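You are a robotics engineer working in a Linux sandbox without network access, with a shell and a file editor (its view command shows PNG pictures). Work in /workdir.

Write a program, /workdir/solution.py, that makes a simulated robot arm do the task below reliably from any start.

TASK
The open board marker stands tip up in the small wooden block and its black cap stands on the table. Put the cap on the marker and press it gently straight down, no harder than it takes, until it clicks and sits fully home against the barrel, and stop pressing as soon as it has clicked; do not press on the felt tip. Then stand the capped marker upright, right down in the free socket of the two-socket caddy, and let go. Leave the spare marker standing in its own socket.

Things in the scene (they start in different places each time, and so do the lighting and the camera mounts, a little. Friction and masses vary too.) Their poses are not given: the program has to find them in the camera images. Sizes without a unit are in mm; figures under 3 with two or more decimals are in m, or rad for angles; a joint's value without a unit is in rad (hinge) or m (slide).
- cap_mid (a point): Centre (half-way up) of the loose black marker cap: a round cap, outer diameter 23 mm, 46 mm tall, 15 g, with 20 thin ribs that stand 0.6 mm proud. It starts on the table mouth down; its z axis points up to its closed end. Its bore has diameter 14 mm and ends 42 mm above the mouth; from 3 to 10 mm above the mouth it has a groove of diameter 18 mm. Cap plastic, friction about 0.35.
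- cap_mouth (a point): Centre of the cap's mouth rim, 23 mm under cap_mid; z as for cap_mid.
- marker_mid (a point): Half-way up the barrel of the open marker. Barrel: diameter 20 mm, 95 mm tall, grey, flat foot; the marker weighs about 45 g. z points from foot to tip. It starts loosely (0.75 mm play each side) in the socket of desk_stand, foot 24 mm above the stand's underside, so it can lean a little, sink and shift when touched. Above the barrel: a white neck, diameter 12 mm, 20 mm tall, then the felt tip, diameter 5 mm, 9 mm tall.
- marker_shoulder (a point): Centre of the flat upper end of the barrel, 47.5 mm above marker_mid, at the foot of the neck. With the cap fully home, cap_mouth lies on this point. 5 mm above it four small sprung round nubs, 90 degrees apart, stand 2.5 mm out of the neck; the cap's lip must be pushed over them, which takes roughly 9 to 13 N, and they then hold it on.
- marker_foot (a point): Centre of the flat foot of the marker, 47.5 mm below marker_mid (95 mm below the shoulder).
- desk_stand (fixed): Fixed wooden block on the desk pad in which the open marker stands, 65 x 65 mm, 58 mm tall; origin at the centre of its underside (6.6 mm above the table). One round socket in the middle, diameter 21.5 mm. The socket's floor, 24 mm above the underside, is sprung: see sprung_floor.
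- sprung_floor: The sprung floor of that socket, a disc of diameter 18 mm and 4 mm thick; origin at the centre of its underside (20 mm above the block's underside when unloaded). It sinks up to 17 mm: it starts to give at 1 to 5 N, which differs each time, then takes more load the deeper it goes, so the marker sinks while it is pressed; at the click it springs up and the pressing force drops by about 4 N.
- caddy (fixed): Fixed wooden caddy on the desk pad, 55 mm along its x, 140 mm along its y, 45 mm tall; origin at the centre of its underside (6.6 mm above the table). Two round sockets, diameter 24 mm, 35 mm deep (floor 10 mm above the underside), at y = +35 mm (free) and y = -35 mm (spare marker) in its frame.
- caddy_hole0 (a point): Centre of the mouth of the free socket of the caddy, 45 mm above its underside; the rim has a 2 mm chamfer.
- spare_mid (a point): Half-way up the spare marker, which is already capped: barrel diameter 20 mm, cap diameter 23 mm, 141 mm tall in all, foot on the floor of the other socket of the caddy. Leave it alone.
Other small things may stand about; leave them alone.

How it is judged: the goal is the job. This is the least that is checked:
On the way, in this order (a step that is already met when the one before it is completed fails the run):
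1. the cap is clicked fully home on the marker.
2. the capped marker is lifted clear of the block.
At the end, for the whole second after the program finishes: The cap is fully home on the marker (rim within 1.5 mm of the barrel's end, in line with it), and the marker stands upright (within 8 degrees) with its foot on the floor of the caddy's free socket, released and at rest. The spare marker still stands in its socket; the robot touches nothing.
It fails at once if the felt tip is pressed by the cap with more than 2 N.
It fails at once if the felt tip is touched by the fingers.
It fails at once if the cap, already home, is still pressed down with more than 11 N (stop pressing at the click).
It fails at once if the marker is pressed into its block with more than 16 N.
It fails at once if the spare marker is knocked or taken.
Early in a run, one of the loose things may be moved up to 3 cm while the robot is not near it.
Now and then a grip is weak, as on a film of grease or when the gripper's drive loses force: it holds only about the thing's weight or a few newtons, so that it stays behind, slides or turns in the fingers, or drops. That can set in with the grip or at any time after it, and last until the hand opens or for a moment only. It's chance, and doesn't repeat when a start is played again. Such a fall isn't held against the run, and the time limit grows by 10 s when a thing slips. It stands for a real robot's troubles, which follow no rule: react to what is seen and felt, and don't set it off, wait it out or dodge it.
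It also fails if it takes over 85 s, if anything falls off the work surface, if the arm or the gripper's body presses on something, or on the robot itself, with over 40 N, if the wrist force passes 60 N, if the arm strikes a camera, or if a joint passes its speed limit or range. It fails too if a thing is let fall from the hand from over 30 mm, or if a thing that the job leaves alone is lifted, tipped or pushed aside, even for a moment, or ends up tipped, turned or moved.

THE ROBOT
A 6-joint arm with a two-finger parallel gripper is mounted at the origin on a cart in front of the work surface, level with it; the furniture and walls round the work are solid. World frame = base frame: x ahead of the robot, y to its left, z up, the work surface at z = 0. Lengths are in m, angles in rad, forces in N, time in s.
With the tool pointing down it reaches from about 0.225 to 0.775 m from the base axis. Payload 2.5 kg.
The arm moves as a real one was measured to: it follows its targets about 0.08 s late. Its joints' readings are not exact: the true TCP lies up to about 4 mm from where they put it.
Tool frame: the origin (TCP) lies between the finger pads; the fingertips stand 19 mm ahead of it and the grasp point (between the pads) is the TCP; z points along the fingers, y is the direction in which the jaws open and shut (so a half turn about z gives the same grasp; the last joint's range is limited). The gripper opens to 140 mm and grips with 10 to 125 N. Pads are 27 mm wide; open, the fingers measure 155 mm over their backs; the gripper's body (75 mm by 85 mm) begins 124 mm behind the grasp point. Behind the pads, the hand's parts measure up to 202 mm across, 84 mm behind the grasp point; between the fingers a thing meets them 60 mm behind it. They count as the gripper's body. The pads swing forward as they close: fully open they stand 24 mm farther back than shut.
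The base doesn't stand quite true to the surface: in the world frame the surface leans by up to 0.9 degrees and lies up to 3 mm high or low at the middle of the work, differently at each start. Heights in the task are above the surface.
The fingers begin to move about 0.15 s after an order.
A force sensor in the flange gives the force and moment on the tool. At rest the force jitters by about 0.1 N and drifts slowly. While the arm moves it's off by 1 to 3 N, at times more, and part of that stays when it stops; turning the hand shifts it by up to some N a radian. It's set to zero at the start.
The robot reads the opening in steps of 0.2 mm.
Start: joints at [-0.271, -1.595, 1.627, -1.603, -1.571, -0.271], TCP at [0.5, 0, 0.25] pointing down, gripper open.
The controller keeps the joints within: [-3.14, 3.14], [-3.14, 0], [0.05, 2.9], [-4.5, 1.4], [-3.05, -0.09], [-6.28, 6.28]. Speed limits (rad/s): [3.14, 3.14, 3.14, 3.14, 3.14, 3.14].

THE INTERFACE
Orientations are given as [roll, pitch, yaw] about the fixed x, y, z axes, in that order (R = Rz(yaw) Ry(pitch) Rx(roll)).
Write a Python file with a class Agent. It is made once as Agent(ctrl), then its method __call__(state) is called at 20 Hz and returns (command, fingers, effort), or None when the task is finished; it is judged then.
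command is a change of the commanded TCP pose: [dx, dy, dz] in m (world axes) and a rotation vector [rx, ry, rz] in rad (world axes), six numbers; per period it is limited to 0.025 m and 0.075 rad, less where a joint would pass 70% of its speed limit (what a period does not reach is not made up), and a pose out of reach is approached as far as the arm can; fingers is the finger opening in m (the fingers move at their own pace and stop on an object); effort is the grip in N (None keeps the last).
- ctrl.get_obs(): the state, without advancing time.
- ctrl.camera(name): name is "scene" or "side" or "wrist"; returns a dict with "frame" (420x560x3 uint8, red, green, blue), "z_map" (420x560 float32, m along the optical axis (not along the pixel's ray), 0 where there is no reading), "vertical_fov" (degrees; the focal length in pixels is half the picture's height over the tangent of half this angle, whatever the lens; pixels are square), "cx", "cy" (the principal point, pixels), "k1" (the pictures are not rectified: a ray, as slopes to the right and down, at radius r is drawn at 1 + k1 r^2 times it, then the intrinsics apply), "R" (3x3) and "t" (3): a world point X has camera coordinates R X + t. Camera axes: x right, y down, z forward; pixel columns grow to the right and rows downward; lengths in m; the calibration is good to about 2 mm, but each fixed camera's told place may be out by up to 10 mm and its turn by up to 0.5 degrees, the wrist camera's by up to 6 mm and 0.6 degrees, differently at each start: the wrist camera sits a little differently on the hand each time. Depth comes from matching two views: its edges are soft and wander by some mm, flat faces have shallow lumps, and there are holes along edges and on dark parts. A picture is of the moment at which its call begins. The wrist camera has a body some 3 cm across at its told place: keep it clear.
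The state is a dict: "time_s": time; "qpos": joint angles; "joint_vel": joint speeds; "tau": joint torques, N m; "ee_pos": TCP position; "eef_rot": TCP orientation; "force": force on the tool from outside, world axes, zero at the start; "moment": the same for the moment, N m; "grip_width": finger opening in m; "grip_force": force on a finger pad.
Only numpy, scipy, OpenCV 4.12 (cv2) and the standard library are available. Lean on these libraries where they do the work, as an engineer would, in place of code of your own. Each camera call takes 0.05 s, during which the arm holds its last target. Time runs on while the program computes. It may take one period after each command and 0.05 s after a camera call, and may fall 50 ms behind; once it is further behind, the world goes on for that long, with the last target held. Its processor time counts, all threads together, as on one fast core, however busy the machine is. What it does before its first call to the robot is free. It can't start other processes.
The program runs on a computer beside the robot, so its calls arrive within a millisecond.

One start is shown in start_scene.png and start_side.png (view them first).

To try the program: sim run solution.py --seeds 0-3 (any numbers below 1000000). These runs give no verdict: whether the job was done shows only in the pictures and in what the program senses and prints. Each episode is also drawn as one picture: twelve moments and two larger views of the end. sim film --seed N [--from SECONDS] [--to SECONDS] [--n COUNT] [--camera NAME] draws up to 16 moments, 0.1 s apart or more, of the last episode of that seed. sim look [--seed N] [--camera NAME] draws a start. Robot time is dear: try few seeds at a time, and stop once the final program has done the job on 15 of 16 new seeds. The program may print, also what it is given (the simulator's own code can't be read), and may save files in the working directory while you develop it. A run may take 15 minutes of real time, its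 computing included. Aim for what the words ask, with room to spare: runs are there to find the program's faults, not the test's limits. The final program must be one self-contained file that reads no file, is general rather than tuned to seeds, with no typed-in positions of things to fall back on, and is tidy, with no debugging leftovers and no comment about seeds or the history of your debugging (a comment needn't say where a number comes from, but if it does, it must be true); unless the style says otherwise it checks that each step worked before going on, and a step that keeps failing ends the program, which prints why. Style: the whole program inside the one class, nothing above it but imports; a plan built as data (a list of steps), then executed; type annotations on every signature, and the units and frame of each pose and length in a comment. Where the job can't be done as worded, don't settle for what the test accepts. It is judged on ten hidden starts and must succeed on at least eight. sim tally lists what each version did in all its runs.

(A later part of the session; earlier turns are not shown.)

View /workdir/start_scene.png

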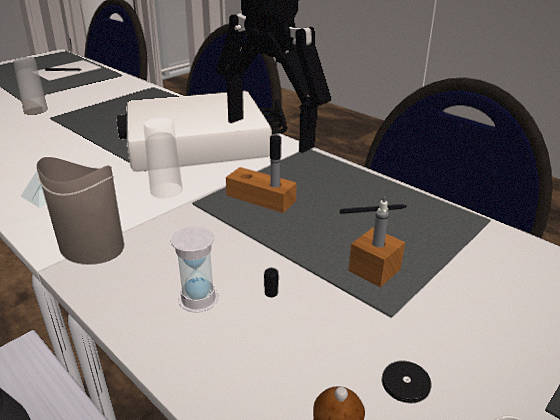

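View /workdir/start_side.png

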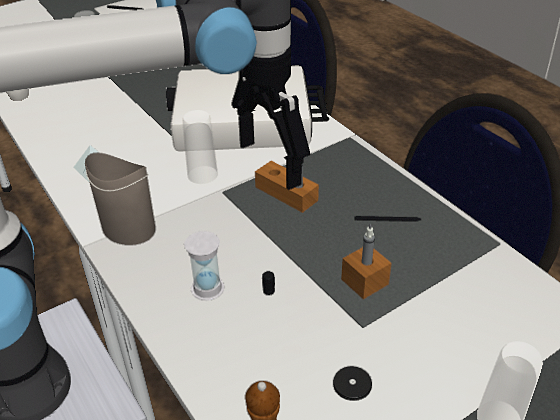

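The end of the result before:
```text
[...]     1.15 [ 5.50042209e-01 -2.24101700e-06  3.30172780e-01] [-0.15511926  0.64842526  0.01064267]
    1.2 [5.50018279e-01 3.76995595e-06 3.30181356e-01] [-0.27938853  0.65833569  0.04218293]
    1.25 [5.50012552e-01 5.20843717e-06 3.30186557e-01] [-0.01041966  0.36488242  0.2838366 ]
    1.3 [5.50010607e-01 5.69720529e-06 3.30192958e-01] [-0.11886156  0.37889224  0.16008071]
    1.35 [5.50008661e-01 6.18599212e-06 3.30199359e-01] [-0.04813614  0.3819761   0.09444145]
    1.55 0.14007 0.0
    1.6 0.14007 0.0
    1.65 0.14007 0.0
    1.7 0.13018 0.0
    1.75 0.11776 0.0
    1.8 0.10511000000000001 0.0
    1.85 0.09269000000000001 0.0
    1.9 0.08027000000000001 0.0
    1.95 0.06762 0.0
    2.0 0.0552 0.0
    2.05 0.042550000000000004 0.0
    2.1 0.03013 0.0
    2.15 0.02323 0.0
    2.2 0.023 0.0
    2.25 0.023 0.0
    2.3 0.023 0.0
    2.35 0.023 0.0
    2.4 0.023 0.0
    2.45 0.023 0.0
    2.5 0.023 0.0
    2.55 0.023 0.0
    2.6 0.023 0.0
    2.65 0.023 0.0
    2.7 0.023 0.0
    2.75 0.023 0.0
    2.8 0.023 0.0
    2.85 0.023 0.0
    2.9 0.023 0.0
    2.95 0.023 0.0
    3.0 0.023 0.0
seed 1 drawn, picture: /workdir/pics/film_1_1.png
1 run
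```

```bash
cd /workdir; cat > dev/util.py <<'E'
import numpy as np, cv2, pickle
from scipy.spatial.transform import Rotation as Ro
def K(c):
    f=210/np.tan(np.radians(c['vertical_fov'])/2)
    return np.array([[f,0,c['cx']],[0,f,c['cy']],[0,0,1]]), np.array([c['k1'],0,0,0.])
def cloud(c):
    k,d=K(c)
    uv=np.stack(np.meshgrid(np.arange(560),np.arange(420)),-1).reshape(-1,1,2).astype(np.float64)
    r=cv2.undistortPointsIter(uv,k,d,None,None,(3,20,1e-9)).reshape(420,560,2)
    z=c['z_map']
    X=np.dstack([r*z[...,None],z])
    W=(X-c['t'])@c['R']; W[z<=0]=np.nan
    return W
def col(a,lo,hi):
    v=np.nan_to_num((a-lo)/(hi-lo),nan=0).clip(0,1)
    o=cv2.applyColorMap((v*255).astype(np.uint8),cv2.COLORMAP_TURBO); o[~np.isfinite(a)]=0
    return o
E
python3 -c "
import sys; sys.path.insert(0,'dev')
from util import *
o=pickle.load(open('dev/data/p0.pkl','rb'))
rows=[]
for i in (0,2,5,6):
    n,c,s=o[i]; W=cloud(c)
    rows.append(np.hstack([c['frame'][...,::-1],col(W[...,2],-0.02,0.16),col(W[...,2],-0.015,0.015)]))
cv2.imwrite('m.png',np.vstack(rows))
"
```

View /workdir/m.png

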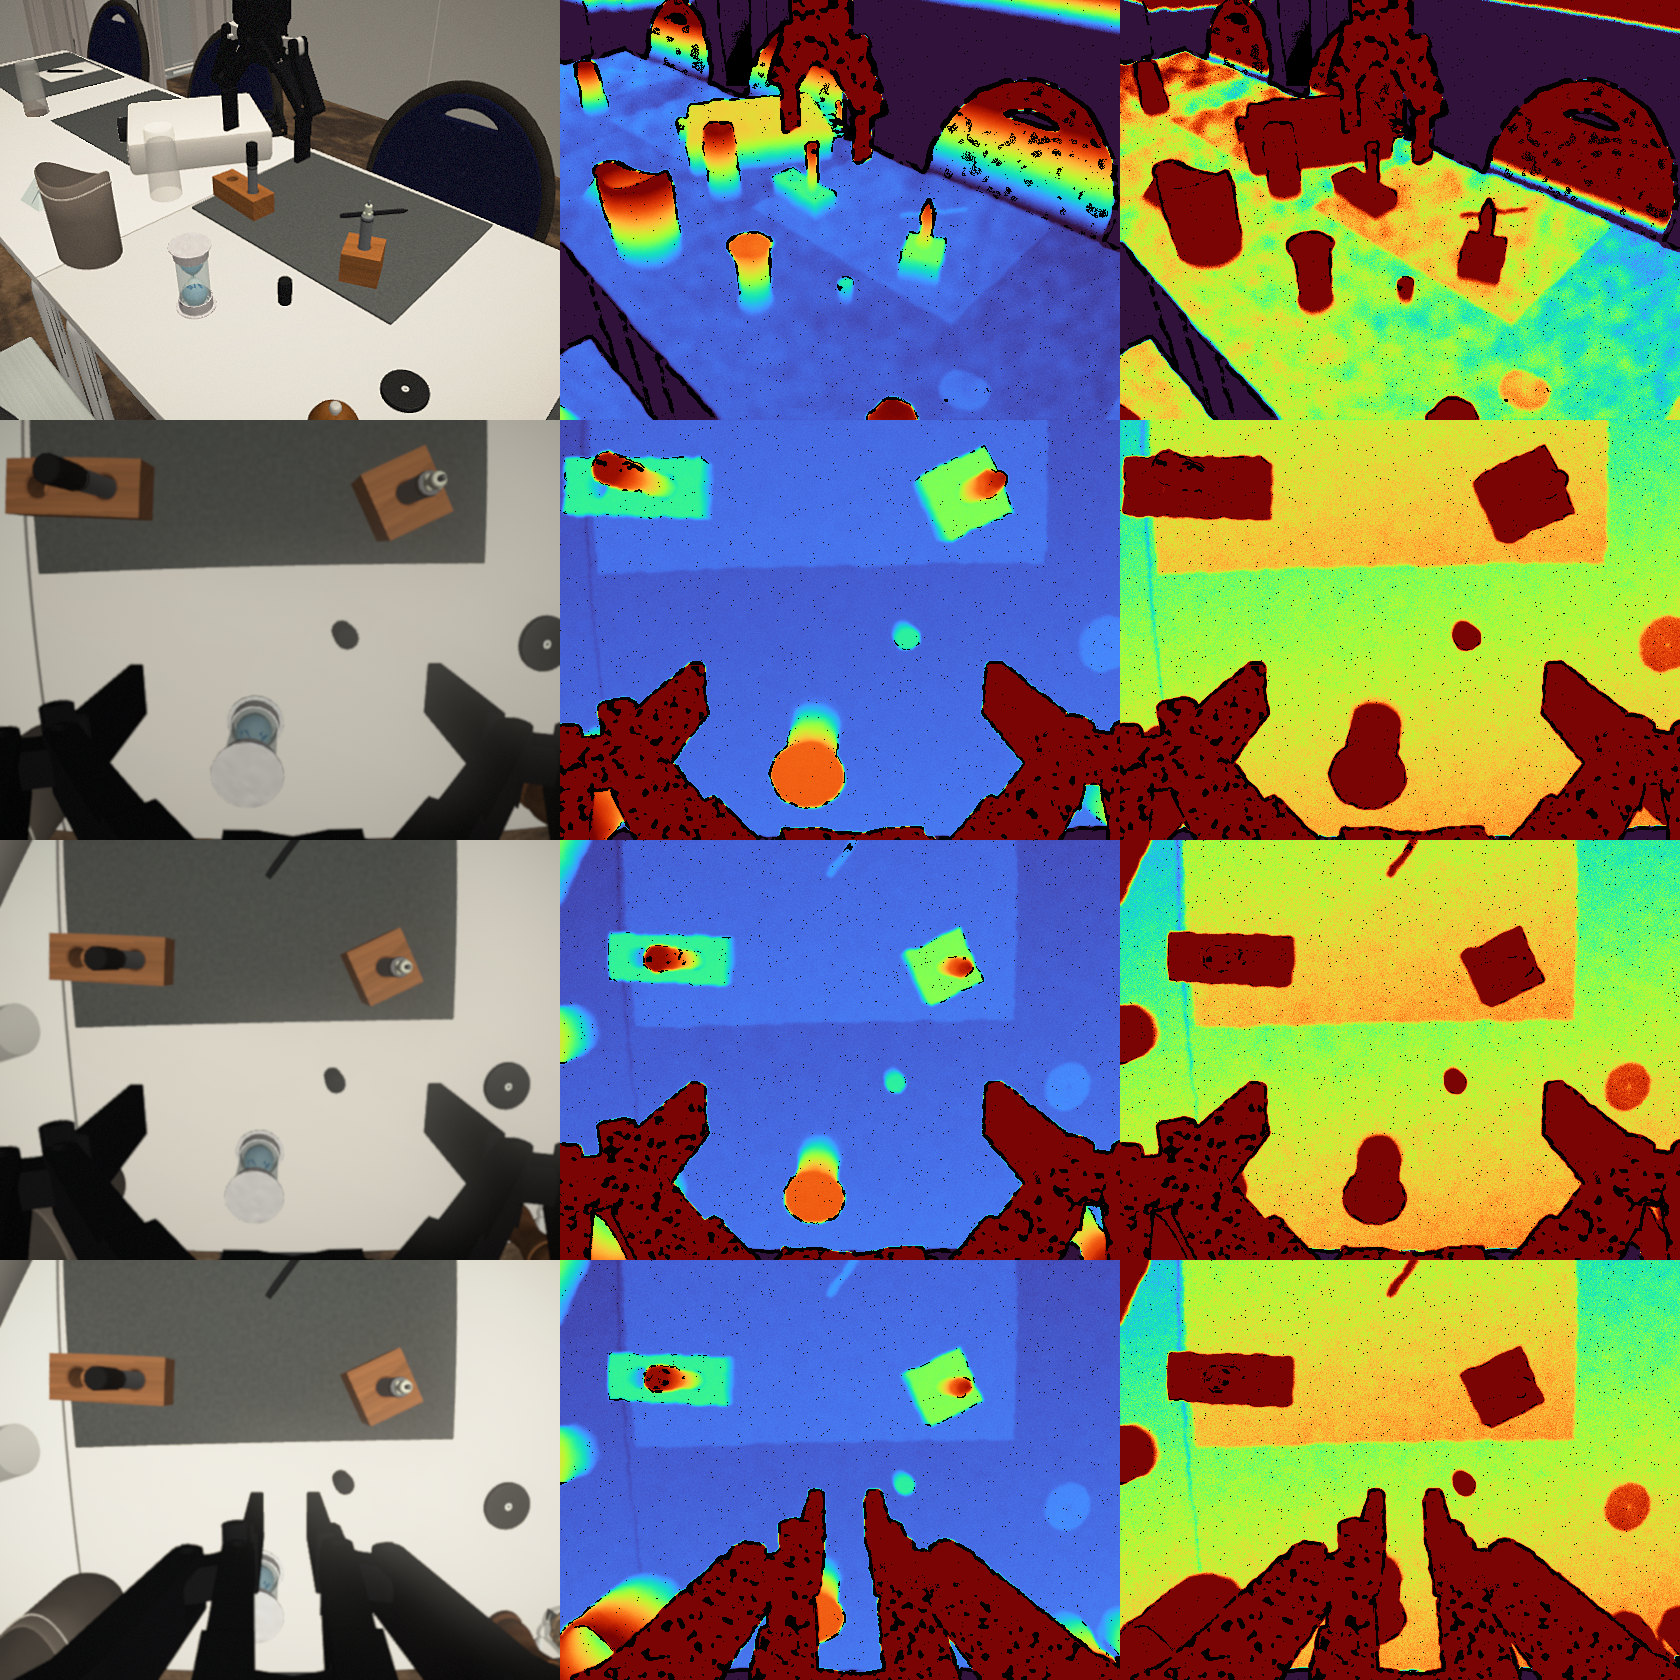

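```bash
cd /workdir; cat > dev/base.py <<'E'
import numpy as np, pickle, time, cv2
from scipy.spatial.transform import Rotation as Ro
from scipy import ndimage as ni
def K(c):
    f=210/np.tan(np.radians(c['vertical_fov'])/2)
    return np.array([[f,0,c['cx']],[0,f,c['cy']],[0,0,1]]), np.array([c['k1'],0,0,0.])
def cloud(c):
    k,d=K(c)
    uv=np.stack(np.meshgrid(np.arange(560),np.arange(420)),-1).reshape(-1,1,2).astype(np.float64)
    r=cv2.undistortPointsIter(uv,k,d,None,None,(3,8,1e-9)).reshape(420,560,2)
    z=c['z_map']
    X=np.dstack([r*z[...,None],z])
    W=(X-c['t'])@c['R']; W[z<=0]=np.nan
    return W
def blobs(W,lo,hi):
    l,n=ni.label(ni.binary_opening(ni.binary_closing((W[...,2]>lo)&(W[...,2]<hi))))
    o=[]
    for i in range(1,n+1):
        p=W[l==i]; p=p[np.isfinite(p[:,2])]
        if len(p)<30: continue
        (x,y),wh,a=cv2.minAreaRect((p[:,:2]*1000).astype(np.float32))
        o.append((x/1e3,y/1e3,np.median(p[:,2]),min(wh),max(wh),len(p)))
    return o
class Agent:
    def __init__(s, ctrl):
        s.c=ctrl; s.g=s.run(); s.out=[]; s.w=0.14; s.e=60; s.log=[]
    def __call__(s, st):
        s.st=st; s.log.append(st)
        return next(s.g, None)
    def snap(s,tag,names=('wrist',)):
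        for n in names:
            c=s.c.camera(n); s.out.append((tag,n,c,s.c.get_obs()))
        return c
    def wait(s,n):
        for i in range(n): yield np.zeros(6),s.w,s.e
    def move(s,p,yaw=0,v=0.2):
        d=np.array(p)-s.p; dy=yaw-s.yaw
        n=int(max(np.linalg.norm(d)/v,abs(dy)/0.75,0.3)*20)+1
        u=np.linspace(0,1,n+1); u=np.diff(u*u*(3-2*u))
        for k in u: yield np.r_[d*k,0,0,dy*k],s.w,s.e
        s.p=np.array(p); s.yaw=yaw
        yield from s.wait(5)
E
cat dev/base.py > dev/probe1.py; cat >> dev/probe1.py <<'E'
    def run(s):
        s.p=np.array([.5,0,.25]); s.yaw=0
        yield from s.move([.55,0,.33])
        W=cloud(s.snap('over'))
        cap=[b for b in blobs(W,.03,.06) if 15<b[3] and b[4]<36][0]
        blk=[b for b in blobs(W,.056,.075) if 55<b[3] and b[4]<80][0]
        cad=[b for b in blobs(W,.043,.06) if 45<b[3]<65 and 120<b[4]<160][0]
        print(cap,blk,cad)
        x,y,z=blk[:3]
        s.w=0.06
        yield from s.move([x,y,.25]); s.snap('blk_hi')
        yield from s.move([x-.03,y,.19]); s.snap('blk_off')
        yield from s.move([x,y,.19]); s.snap('blk_lo',('wrist','scene','side'))
        yield from s.move([x,y,.19],1.57); s.snap('blk_lo90',('wrist','scene','side'))
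        yield from s.move([x,y,.19],0)
        x,y,z=cap[:3]
        s.w=0.05
        yield from s.move([x,y,.19]); s.snap('cap_hi')
        yield from s.move([x,y,z+.04]); s.snap('cap_mid')
        yield from s.move([x,y,z-.014]); s.snap('cap_lo')
        s.w=0.0
        yield from s.wait(14); s.snap('cap_grip',('wrist','scene','side'))
        print(s.st)
        yield from s.move([x,y,z+.02]); s.snap('cap_lift')
        yield from s.move([x,y,.21]); s.snap('cap_lift2',('wrist','scene','side'))
        x,y,z=blk[:3]
        yield from s.move([x-.035,y,.21]); s.snap('pre_hi')
        yield from s.move([x-.035,y,.18]); s.snap('pre_lo',('wrist','scene','side'))
        yield from s.move([x-.035,y,.21]);
        yield from s.move([x,y,.21]); s.snap('above')
        x,y,z=cad[:3]
        yield from s.move([x-.03,y,.22]); s.snap('cad')
        yield from s.move([x-.03,y,.205],v=.003);
        pickle.dump((s.out,s.log),open('/workdir/dev/data/p1.pkl','wb'))
E
sim run dev/probe1.py --seeds 1
python3 -c "
import sys; sys.path.insert(0,'dev')
from util import *
o,log=pickle.load(open('dev/data/p1.pkl','rb'))
ims=[]
for t,n,c,s in o:
    if n!='wrist' or t=='over': continue
    W=cloud(c); z=s['ee_pos'][2]
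    a=np.hstack([c['frame'][100:360,170:390,::-1],col(W[100:360,170:390,2]-z,-0.09,0.03)])
    a=cv2.resize(a,None,fx=1.25,fy=1.25); cv2.putText(a,t,(5,20),0,.7,(0,0,255),2); ims.append(a)
while len(ims)%3: ims.append(a*0)
cv2.imwrite('m.png',np.vstack([np.hstack(ims[i:i+3]) for i in range(0,len(ims),3)]))
"
```

View /workdir/m.png

```text
seed 1: ran (24.81 s, 0.11 s of it while the program computed)
  peaks (forces smoothed over 0.04 s; joint_speed as a share of its limit): {'wrist_N': 2.47, 'joint_speed': 0.35}
  printed:
    (0.4709862060546875, -0.060538330078125, np.float64(0.0456848264408529), 23.799964904785156, 26.083126068115234, 330) (0.6114921875, -0.1094710464477539, np.float64(0.06276734781229094), 64.93888092041016, 66.80069732666016, 2695) (0.62180126953125, 0.20849888610839845, np.float64(0.04841277603632354), 54.935787200927734, 143.47068786621094, 3727)
    {'time_s': 11.4583, 'qpos': array([-0.41388 , -1.481688,  2.107344, -2.196456, -1.5708  , -0.413892]), 'joint_vel': array([-2.17269634e-03, -5.02613720e-04,  5.28883867e-04,  1.00029605e-03,
            1.45632658e-05, -3.15029699e-04]), 'tau': array([ -0.02364174, -23.50750493, -19.94155475,  -2.7318758 ,
            -0.04865669,   0.05538176]), 'ee_pos': array([ 0.47099382, -0.06052892,  0.03188155]), 'eef_rot': array([ 3.14158781e+00, -1.88577486e-06,  1.19999978e-05]), 'force': array([0.35950674, 0.51585955, 0.01410654]), 'moment': array([ 0.01126267, -0.00758544,  0.01179155]), 'grip_force': 0.0, 'grip_width': 0.0}
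seed 1 drawn, picture: /workdir/pics/film_2_1.png
1 run
```

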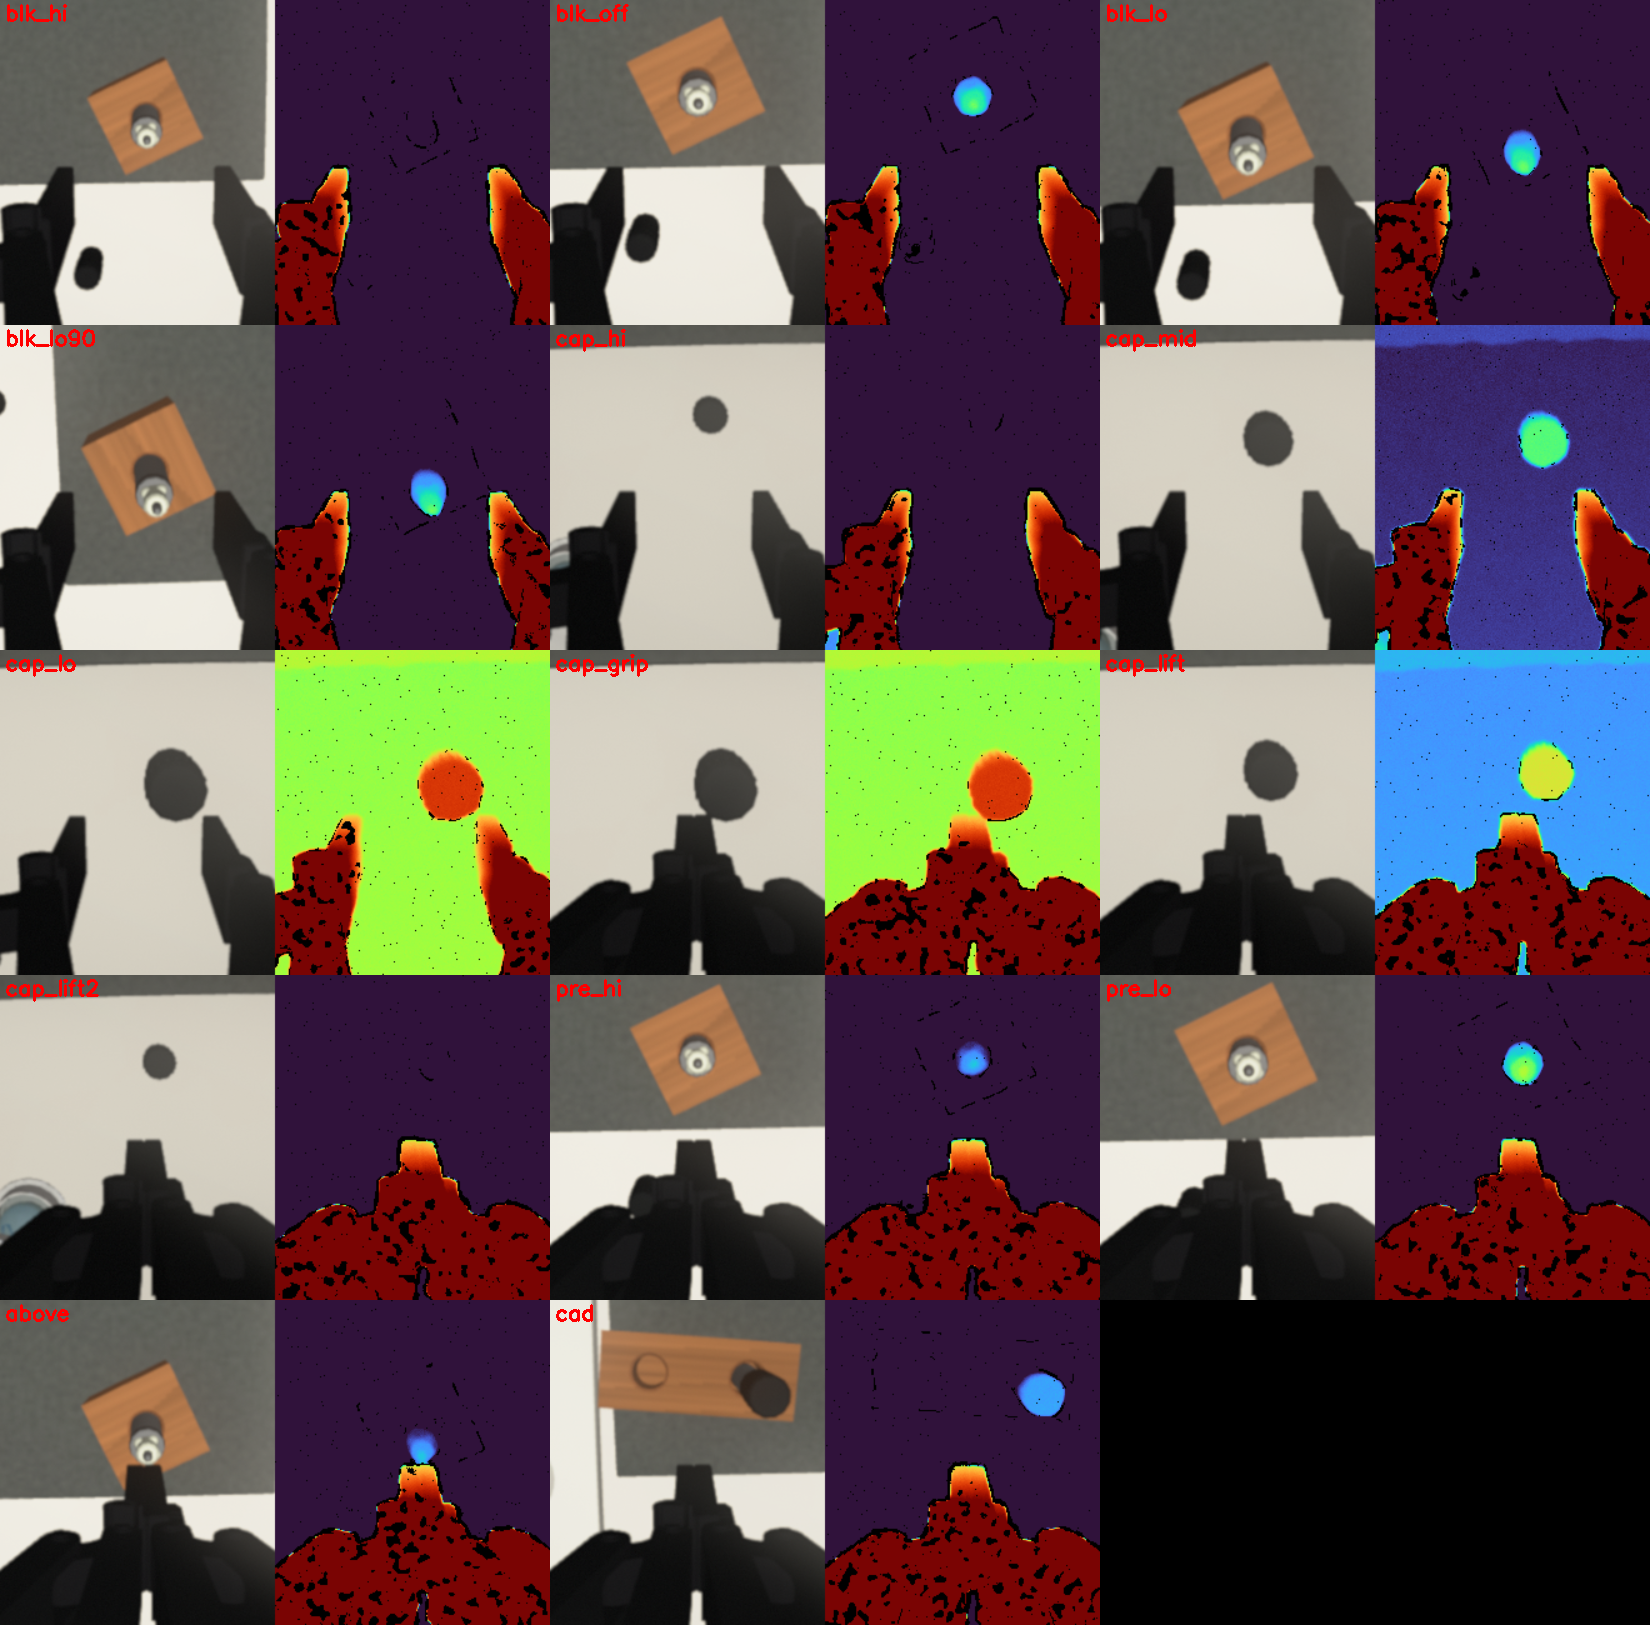

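```bash
cd /workdir; python3 -c "
import sys; sys.path.insert(0,'dev')
from util import *
o,log=pickle.load(open('dev/data/p1.pkl','rb'))
D={(t,n):(c,s) for t,n,c,s in o}
ims=[]
for t,(u,v),lo,hi in [('blk_off',(288,175),.11,.16),('blk_lo',(288,222),.11,.16),('pre_lo',(288,170),.11,.16),('cap_lo',(310,208),0,.05),('cad',(250,145),.0,.06),('cap_lo',(225,250),0,.06)]:
    c,s=D[t,'wrist'];W=cloud(c); sl=np.s_[v-35:v+35,u-35:u+35]
    a=np.hstack([c['frame'][sl][...,::-1],col(W[sl][...,2],lo,hi)])
    ims.append(cv2.resize(a,None,fx=6,fy=6,interpolation=0))
cv2.imwrite('m.png',np.vstack([np.hstack(ims[i:i+2]) for i in range(0,len(ims),2)]))
ims=[cv2.resize(D[t,n][0]['frame'][...,::-1],None,fx=1.5,fy=1.5,interpolation=2) for t in ('blk_lo90','cap_grip') for n in ('scene','side')]
cv2.imwrite('m2.png',np.vstack([np.hstack(ims[i:i+2]) for i in range(0,len(ims),2)]))
np.set_printoptions(precision=2,suppress=True,linewidth=150)
for s in log[-110::3]: print(round(s['time_s'],2),s['ee_pos']*1000,s['force'])
for t,n,c,s in o:
  if n=='wrist':
    Rt=Ro.from_euler('xyz',s['eef_rot']).as_matrix()
    print(t,Rt.T@(-c['R'].T@c['t']-s['ee_pos'])*1000, Ro.from_matrix(c['R']@Rt).as_euler('xyz',degrees=True),s['force'])
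"
```

View /workdir/m.png

View /workdir/m2.png

```text
18.01 [591.79 208.52 220.18] [-0.24  0.42 -0.15]
18.16 [591.8  208.53 220.19] [-0.2  -0.22 -0.14]
18.36 [591.81 208.51 220.18] [-0.22  0.12 -0.17]
18.51 [591.81 208.51 220.1 ] [-0.36 -0.18 -0.01]
18.66 [591.81 208.5  219.95] [-0.11 -0.07  0.05]
18.81 [591.81 208.51 219.73] [ 0.08 -0.11 -0.15]
18.96 [591.81 208.5  219.46] [ 0.31 -0.47 -0.04]
19.11 [591.81 208.51 219.12] [-0.19 -0.68 -0.03]
19.26 [591.81 208.51 218.72] [ 0.11 -0.77  0.03]
19.41 [591.81 208.51 218.28] [ 0.49 -0.33  0.03]
19.56 [591.81 208.51 217.8 ] [ 0.32 -0.55 -0.04]
19.71 [591.81 208.5  217.27] [-0.08 -0.53  0.2 ]
19.86 [591.8  208.51 216.7 ] [ 0.14 -0.54 -0.08]
20.01 [591.81 208.51 216.11] [ 0.1  -0.24 -0.12]
20.16 [591.81 208.51 215.51] [-0.03  0.08 -0.04]
20.31 [591.81 208.51 214.87] [-0.01 -0.2  -0.39]
20.46 [591.81 208.5  214.23] [ 0.32 -0.04 -0.44]
20.61 [591.81 208.51 213.56] [ 0.14 -0.46 -0.1 ]
20.76 [591.8  208.51 212.89] [-0.02 -0.55  0.52]
20.91 [591.81 208.51 212.23] [-0.13 -0.67 -0.02]
21.06 [591.81 208.51 211.56] [ 0.11 -0.42  0.44]
21.21 [591.8  208.51 210.91] [ 0.5  -0.49  0.17]
21.36 [591.81 208.51 210.26] [ 0.31 -0.07 -0.09]
21.51 [591.81 208.51 209.64] [ 0.09 -0.08  0.13]
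21.66 [591.8  208.51 209.03] [0.27 0.12 0.41]
21.81 [591.81 208.5  208.46] [ 0.47 -0.08  0.66]
21.96 [591.8  208.51 207.9 ] [0.06 0.11 0.27]
22.11 [591.81 208.51 207.4 ] [0.29 0.35 0.14]
22.26 [591.81 208.5  206.93] [0.52 0.39 0.27]
22.41 [591.8  208.51 206.51] [0.12 0.26 0.32]
22.56 [591.8  208.51 206.13] [ 0.44 -0.09  0.77]
22.71 [591.81 208.51 205.82] [0.19 0.37 0.35]
22.86 [591.8  208.51 205.57] [0.39 0.56 0.88]
23.01 [591.8  208.51 205.38] [0.37 0.52 0.77]
23.16 [591.8  208.51 205.25] [0.37 0.37 0.88]
23.31 [591.81 208.5  205.2 ] [0.25 0.29 0.61]
23.46 [591.8  208.51 205.2 ] [0.15 0.69 0.66]
over [  68.22   -5.46 -204.23] [ -0.04  12.13 -90.03] [ 0.31  0.04 -0.35]
blk_hi [  68.2    -5.43 -204.2 ] [ -0.04  12.14 -90.03] [-0.19 -0.07  0.14]
blk_off [  68.19   -5.46 -204.24] [ -0.04  12.14 -90.03] [ 0.11  1.12 -0.04]
blk_lo [  68.2    -5.46 -204.21] [ -0.04  12.14 -90.03] [0.23 0.53 0.38]
blk_lo90 [  68.19   -5.46 -204.25] [ -0.04  12.14 -90.03] [0.71 8.13 0.2 ]
cap_hi [  68.18   -5.48 -204.28] [ -0.03  12.13 -90.03] [0.62 0.03 0.28]
cap_mid [  68.19   -5.46 -204.21] [ -0.04  12.14 -90.03] [-0.47  0.29  0.2 ]
cap_lo [  68.19   -5.46 -204.21] [ -0.04  12.14 -90.03] [ 0.04  0.41 -0.24]
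cap_grip [  68.19   -5.47 -204.25] [ -0.04  12.14 -90.03] [ 0.51  0.34 -0.15]
cap_lift [  68.2    -5.47 -204.27] [ -0.03  12.13 -90.03] [0.26 0.27 0.13]
cap_lift2 [  68.2    -5.46 -204.27] [ -0.03  12.13 -90.03] [0.27 0.37 0.01]
pre_hi [  68.21   -5.45 -204.2 ] [ -0.04  12.14 -90.03] [0.2  0.73 0.3 ]
pre_lo [  68.2    -5.46 -204.23] [ -0.04  12.14 -90.03] [0.33 0.42 0.13]
above [  68.21   -5.46 -204.21] [ -0.04  12.14 -90.03] [-0.16 -0.07  0.25]
cad [  68.19   -5.48 -204.24] [ -0.04  12.14 -90.03] [-0.32  0.11 -0.37]
```

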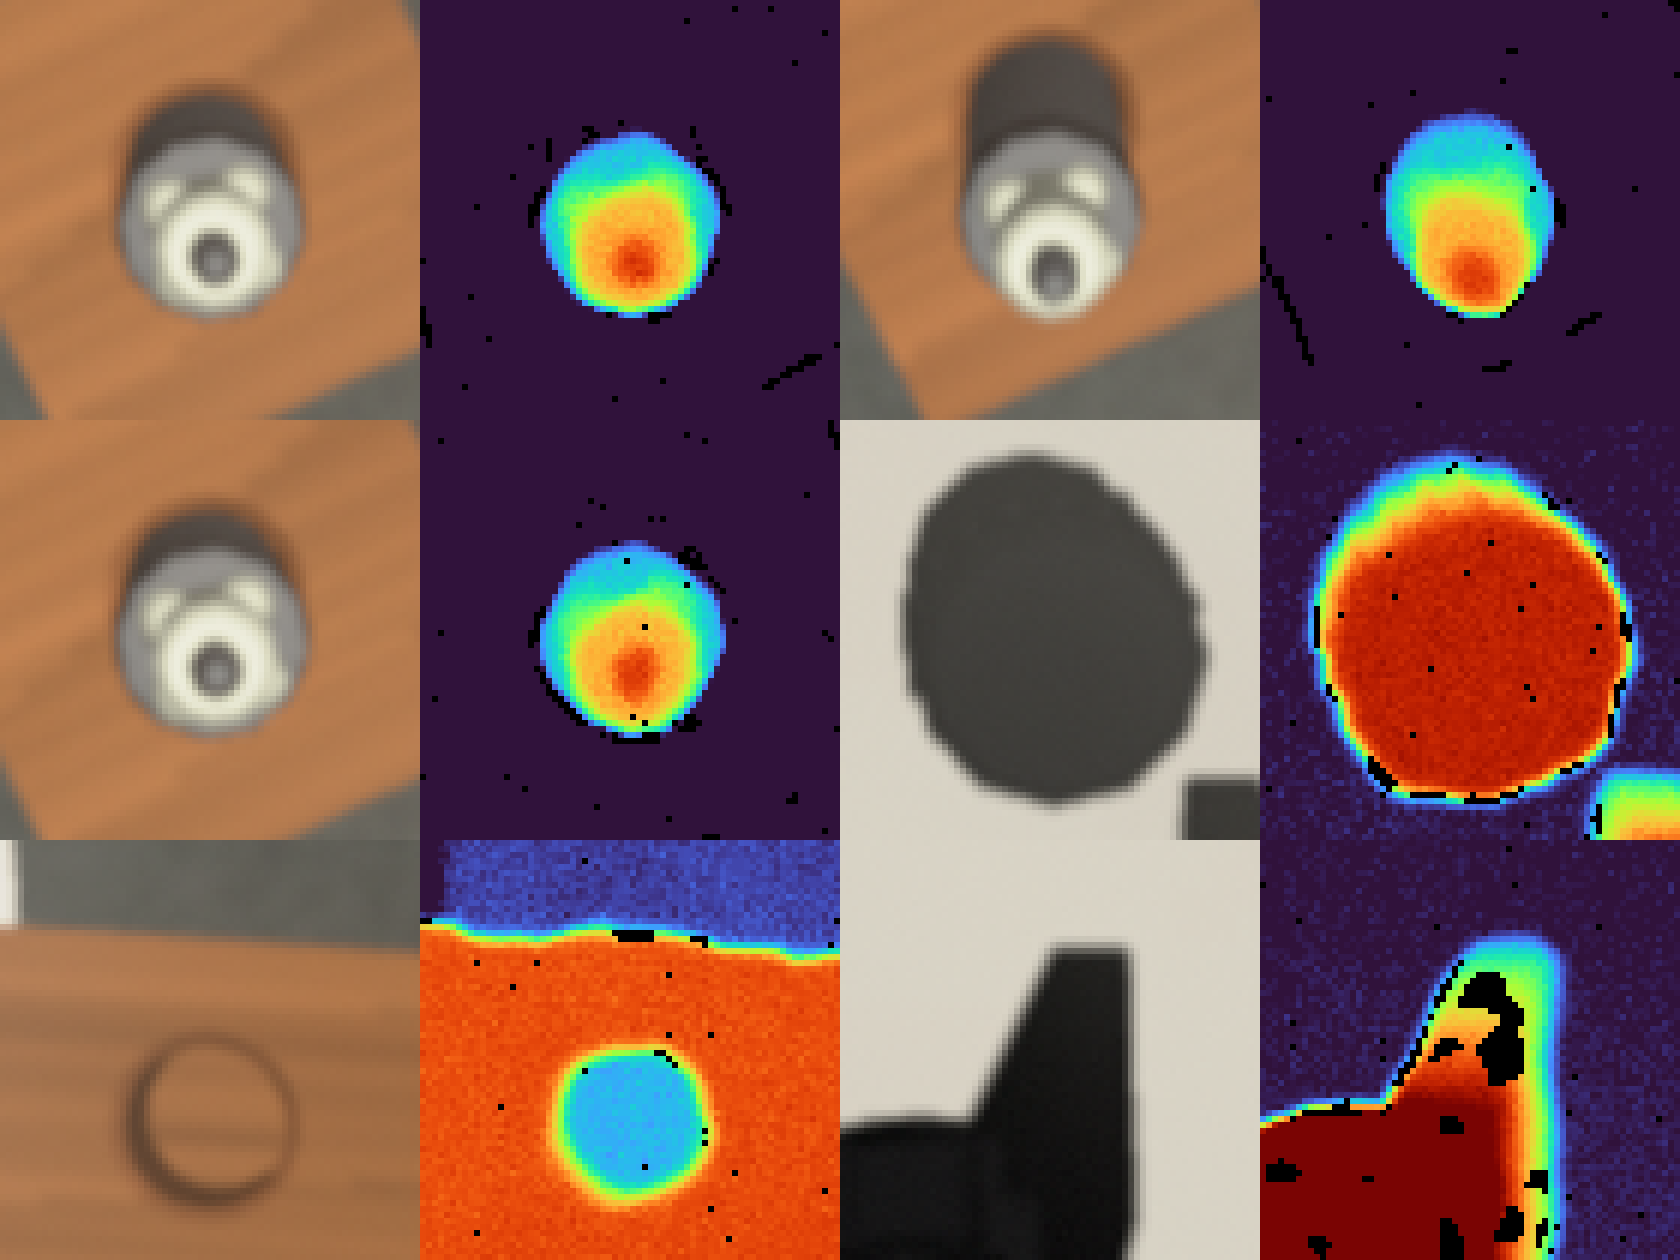

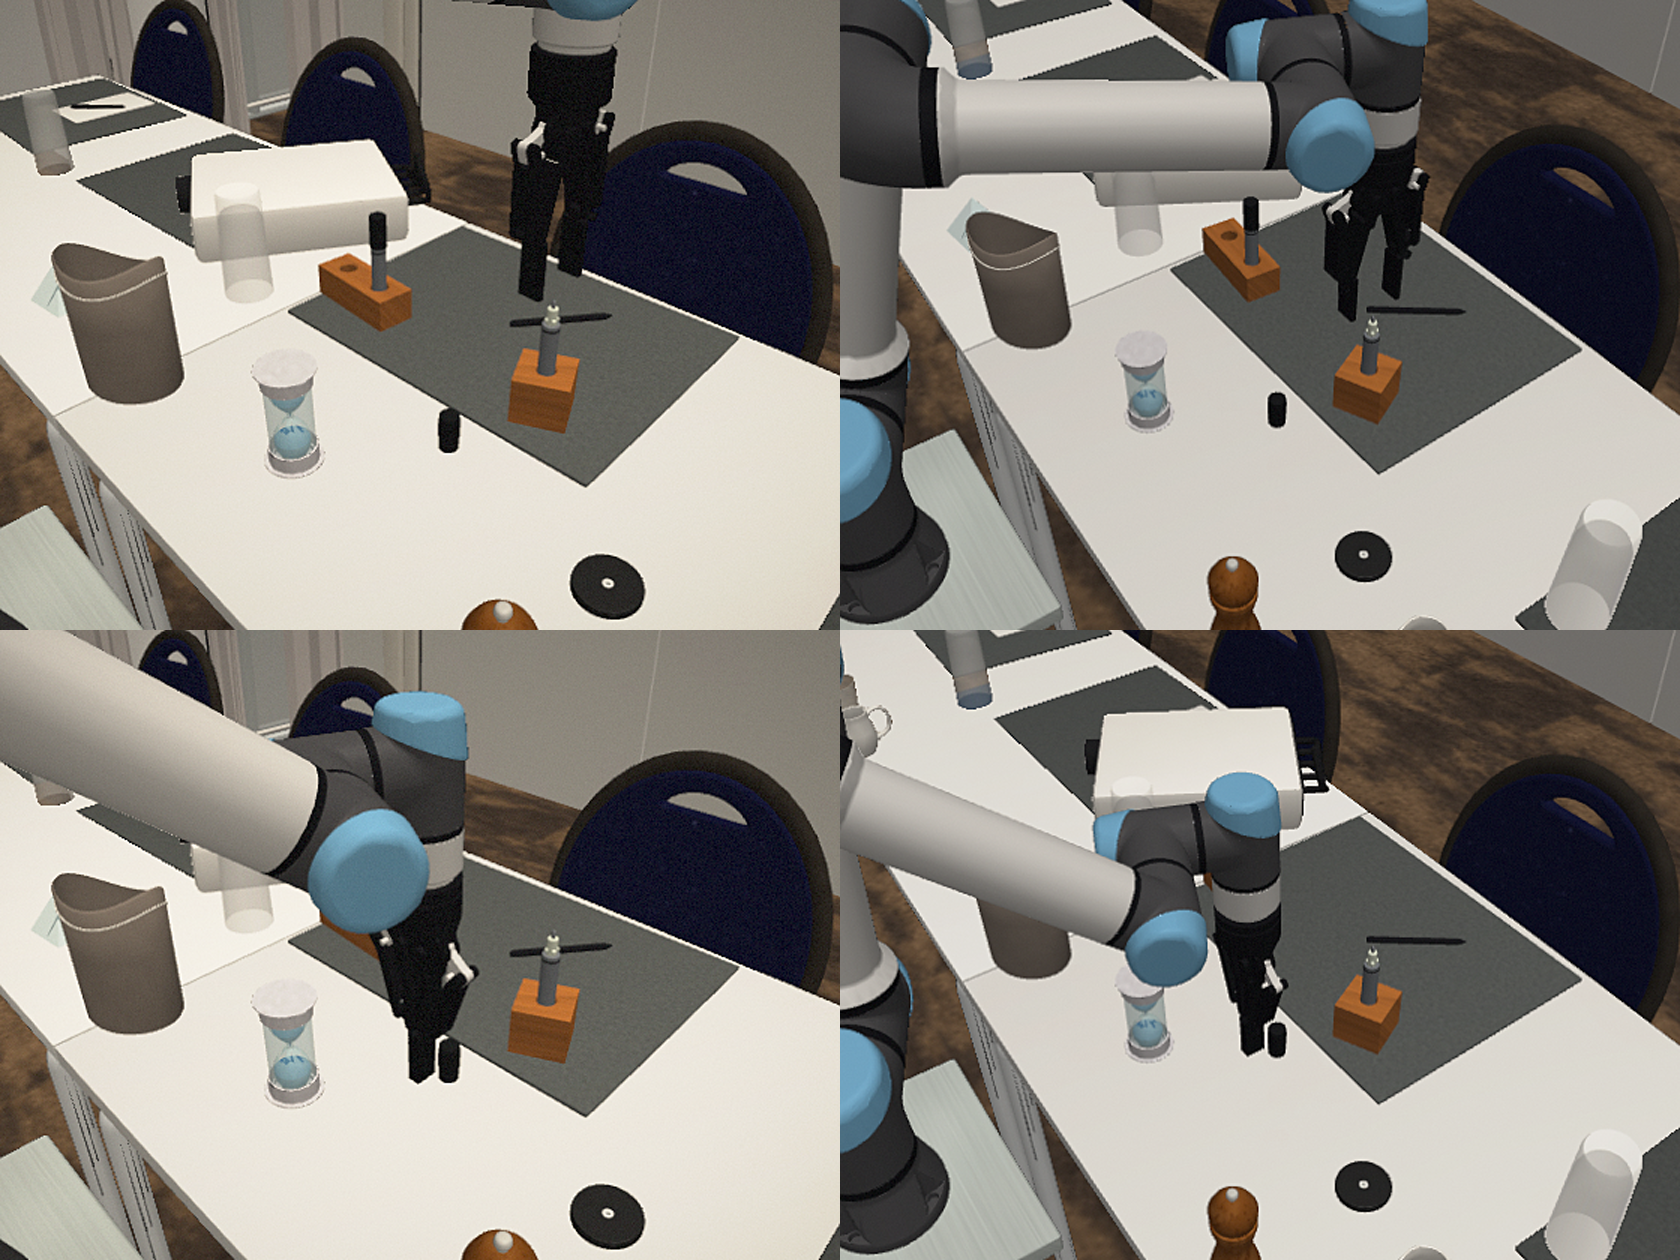

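```bash
cd /workdir; cat > dev/t1.py <<'E'
import sys; sys.path.insert(0,'dev')
from util import *
from scipy.optimize import least_squares
from scipy import ndimage as ni
np.set_printoptions(precision=2,suppress=True,linewidth=150)
o,log=pickle.load(open('dev/data/p1.pkl','rb'))
D={t:(c,s) for t,n,c,s in o if n=='wrist'}
def proj(c,P):
    k,d=K(c); X=P@c['R'].T+c['t']; r=X[...,:2]/X[...,2:]
    return r*(1+d[0]*(r**2).sum(-1,keepdims=True))*k[0,0]+k[:2,2]
def rim(c,cen,rad,ang,sign,reach=.002):
    g=c['frame'].astype(np.float32).mean(2); cen=np.array(cen,float)
    dirs=np.c_[np.cos(ang),np.sin(ang),0*ang]; rr=np.linspace(-reach,reach,41)
    for it in range(3):
        uv=proj(c,cen+dirs[:,None]*(rad+rr)[None,:,None])
        pr=ni.map_coordinates(g,[uv[...,1],uv[...,0]],order=1)
        gr=sign*ni.gaussian_filter1d(pr,3,axis=1,order=1,mode='nearest')
        d=rr[gr.argmax(1)]
        A=np.c_[dirs[:,:2],np.ones(len(d))]
        f=least_squares(lambda x:A@x-d*1e3,np.zeros(3),loss='cauchy',f_scale=.2)
        cen[:2]+=f.x[:2]/1e3
    return cen*1e3,rad*1e3+f.x[2],np.median(abs(f.fun))
full=np.radians(np.arange(0,360,6))
for t in ['over','blk_hi','blk_off','blk_lo','blk_lo90','pre_hi','pre_lo','above']:
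    c,s=D[t]; W=cloud(c); P=W[np.isfinite(W[...,2])]
    P=P[np.hypot(P[:,0]-.6115,P[:,1]+.1095)<.06]
    top=P[abs(P[:,2]-.063)<.006]; z=np.median(top[:,2]); top=top[abs(top[:,2]-z)<.003]
    r=cv2.minAreaRect((top[:,:2]*1e3).astype(np.float32))
    n=P[(P[:,2]>z+.074)&(P[:,2]<z+.095)]; g=np.r_[n[:,:2].mean(0),z+.081]
    print(t,'ztop %.2f'%(z*1e3),np.array(r[0]),np.array(r[1]),'dep',g*1e3,'neck',*rim(c,g,.006,full,-1),'tip',*rim(c,g+[0,0,.003],.0025,full,1,.0015))
for t in ['cap_hi','cap_mid','cap_lo','cap_grip','cap_lift','cap_lift2','blk_lo','blk_hi']:
    c,s=D[t]; W=cloud(c); P=W[np.isfinite(W[...,2])]
    P=P[np.hypot(P[:,0]-.497,P[:,1]+.07)<.03]
    top=P[abs(P[:,2]-.045)<.004]; z=np.median(top[:,2]); top=top[abs(top[:,2]-z)<.002]
    g=np.r_[top[:,:2].mean(0),z]; zt=np.median(P[abs(P[:,2])<.006,2])
    e=-c['R'].T@c['t']-g; a=np.arctan2(e[1],e[0]); arc=np.radians(np.arange(-66,67,3))
    print(t,g*1e3,'%.2f'%(zt*1e3),'top',*rim(c,g,.0118,a+np.pi+arc,1),'mouth',*rim(c,g-[0,0,.046],.0118,a+arc,1))
for t in ['blk_hi','cap_hi','cap_mid','over','cad']:
    c,s=D[t]; W=cloud(c); P=W[np.isfinite(W[...,2])]
    Rt=Ro.from_euler('xyz',s['eef_rot']).as_matrix(); Q=(P-s['ee_pos'])@Rt*1e3; w=s['grip_width']*500
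    for sg in(-1,1):
        q=Q[(abs(Q[:,0])<30)&(Q[:,2]>-15)&(Q[:,2]<5)&(abs(sg*Q[:,1]-w-4)<12)]
        q2=q[q[:,0]>np.median(q[:,0])-2]
        print(t,w,len(q),np.percentile(q,[10,50,90],axis=0).T.ravel(),np.median(q2,0))
E
python3 dev/t1.py
```

```text
over ztop 62.75 [ 611.72 -108.6 ] [63.81 64.62] dep [ 612.66 -107.4   143.75] neck [ 613.23 -109.49  143.75] 5.684243268016875 0.17295361276589627 tip [ 613.1  -108.91  146.75] 2.118271963800553 0.19803955363137196
blk_hi ztop 63.22 [ 611.37 -108.52] [63.78 64.44] dep [ 614.51 -107.96  144.22] neck [ 613.15 -108.94  144.22] 5.585420880177943 0.10550008622384066 tip [ 612.98 -108.72  147.22] 2.492454490002629 0.11541181041669152
blk_off ztop 62.89 [ 611.25 -109.12] [63.76 63.05] dep [ 610.71 -107.15  143.89] neck [ 613.54 -108.71  143.89] 5.418295660466583 0.10942783857208815 tip [ 609.78 -106.7   146.89] 3.7339425466388834 0.29805985779145744
blk_lo ztop 63.19 [ 608.  -114.8] [77.33 72.72] dep [ 613.01 -107.14  144.19] neck [ 613.79 -108.69  144.19] 5.664496661009419 0.16041584430732123 tip [ 613.41 -108.46  147.19] 2.676244629435336 0.17845266245216065
blk_lo90 ztop 63.32 [ 615.76 -115.72] [71.6  65.36] dep [ 613.86 -115.51  144.32] neck [ 614.67 -115.95  144.32] 5.7093515115666 0.17426206806881706 tip [ 614.64 -116.27  147.32] 2.649459875801095 0.2506400440858976
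pre_hi ztop 62.87 [ 611.37 -108.77] [63.57 63.73] dep [ 611.95 -108.24  143.87] neck [ 613.42 -108.72  143.87] 5.371229288675395 0.17027658605262905 tip [ 613.23 -108.47  146.87] 2.4327253019800508 0.08216269577882632
pre_lo ztop 62.90 [ 611.49 -108.77] [63.67 63.85] dep [ 609.33 -107.69  143.9 ] neck [ 613.48 -108.72  143.9 ] 5.41250003200489 0.11741419826334121 tip [ 609.28 -108.    146.9 ] 3.1713612938927525 0.5479409297054304
above ztop 63.06 [ 600.71 -113.67] [90.12 63.73] dep [ 614.49 -108.07  144.06] neck [ 613.42 -108.83  144.06] 5.727755606445462 0.1857946014615272 tip [ 613.24 -108.53  147.06] 2.596204895710386 0.15225290654667842
cap_hi [496.94 -68.97  45.27] -0.41 top [495.79 -69.56  45.27] 10.981896684420661 0.08289738440638938 mouth [495.96 -69.38  -0.73] 10.590518928469017 0.05493732005580321
cap_mid [496.73 -69.01  45.56] -0.32 top [496.68 -69.19  45.56] 11.016422632750956 0.05344056480654946 mouth [494.92 -69.61  -0.44] 11.473295953801179 0.0515179122061894
cap_lo [496.93 -69.49  45.62] -0.20 top [497.09 -68.93  45.62] 11.026533471698006 0.10091866841851949 mouth [495.59 -69.35  -0.38] 11.248761505889583 0.06332162283826948
cap_grip [496.76 -68.14  45.62] -0.22 top [496.91 -69.1   45.62] 10.811615630275579 0.08774075942650317 mouth [495.65 -69.28  -0.38] 11.161191549471397 0.0644372045839513
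cap_lift [497.04 -68.79  45.6 ] -0.26 top [496.93 -69.02  45.6 ] 11.093736831925396 0.058782240022233534 mouth [495.7 -69.3  -0.4] 10.97740581822855 0.07207075030348165
cap_lift2 [496.26 -69.21  45.35] -0.37 top [496.21 -69.47  45.35] 11.393214909002522 0.0987694464634144 mouth [495.23 -69.56  -0.65] 10.724260453489277 0.049245469839475975
blk_lo [498.02 -70.36  46.52] 1.13 top [495.98 -69.88  46.52] 10.566834681522433 0.038370657470077285 mouth [497.94 -70.32   0.52] 10.083391596576408 0.08132070886234821
blk_hi [476.74 -60.79  47.11] 1.07 top [471.87 -60.03  47.11] 10.441565394618621 0.04767061958300145 mouth [487.8  -63.28   1.11] 10.643528534140893 0.7867025869363824
blk_hi 30.015 361 [-11.49   6.14   9.37 -38.19 -34.   -33.45 -12.96  -5.26   2.62] [  9.01 -35.26  -6.4 ]
blk_hi 30.015 465 [-11.69   3.73   9.35  26.71  27.41  31.95 -13.25  -5.76   2.37] [ 8.79 27.83 -5.91]
cap_hi 24.955000000000002 319 [-12.62   4.91   9.37 -32.42 -28.75 -28.34 -12.84  -5.97   2.64] [  8.92 -30.03  -5.23]
cap_hi 24.955000000000002 430 [ -9.62   5.72   9.6   21.5   22.18  26.91 -13.07  -5.8    2.23] [ 9.3  23.72 -6.03]
cap_mid 24.955000000000002 352 [-11.46   5.43   8.8  -33.46 -28.51 -28.19 -12.73  -5.95   2.04] [  8.54 -30.17  -6.11]
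cap_mid 24.955000000000002 478 [-10.76   4.39   9.4   21.3   22.09  27.05 -12.96  -5.57   2.61] [ 9.01 22.99 -5.79]
over 70.035 265 [-15.02  -0.44   8.79 -77.43 -73.67 -72.83 -14.32 -11.13  -1.58] [  6.08 -73.82 -10.99]
over 70.035 354 [-15.21  -1.62   8.75  66.19  67.03  71.28 -14.31 -11.14  -2.65] [  4.76  66.7  -11.23]
cad 0.0 314 [  7.83   9.27   9.66  -9.29  -3.88   2.19 -13.41  -5.79   2.71] [ 9.3  -3.89 -5.39]
cad 0.0 262 [  7.96   9.35   9.69  -6.83  -2.08   3.28 -13.54  -5.8    2.45] [ 9.38 -2.83 -5.49]
```

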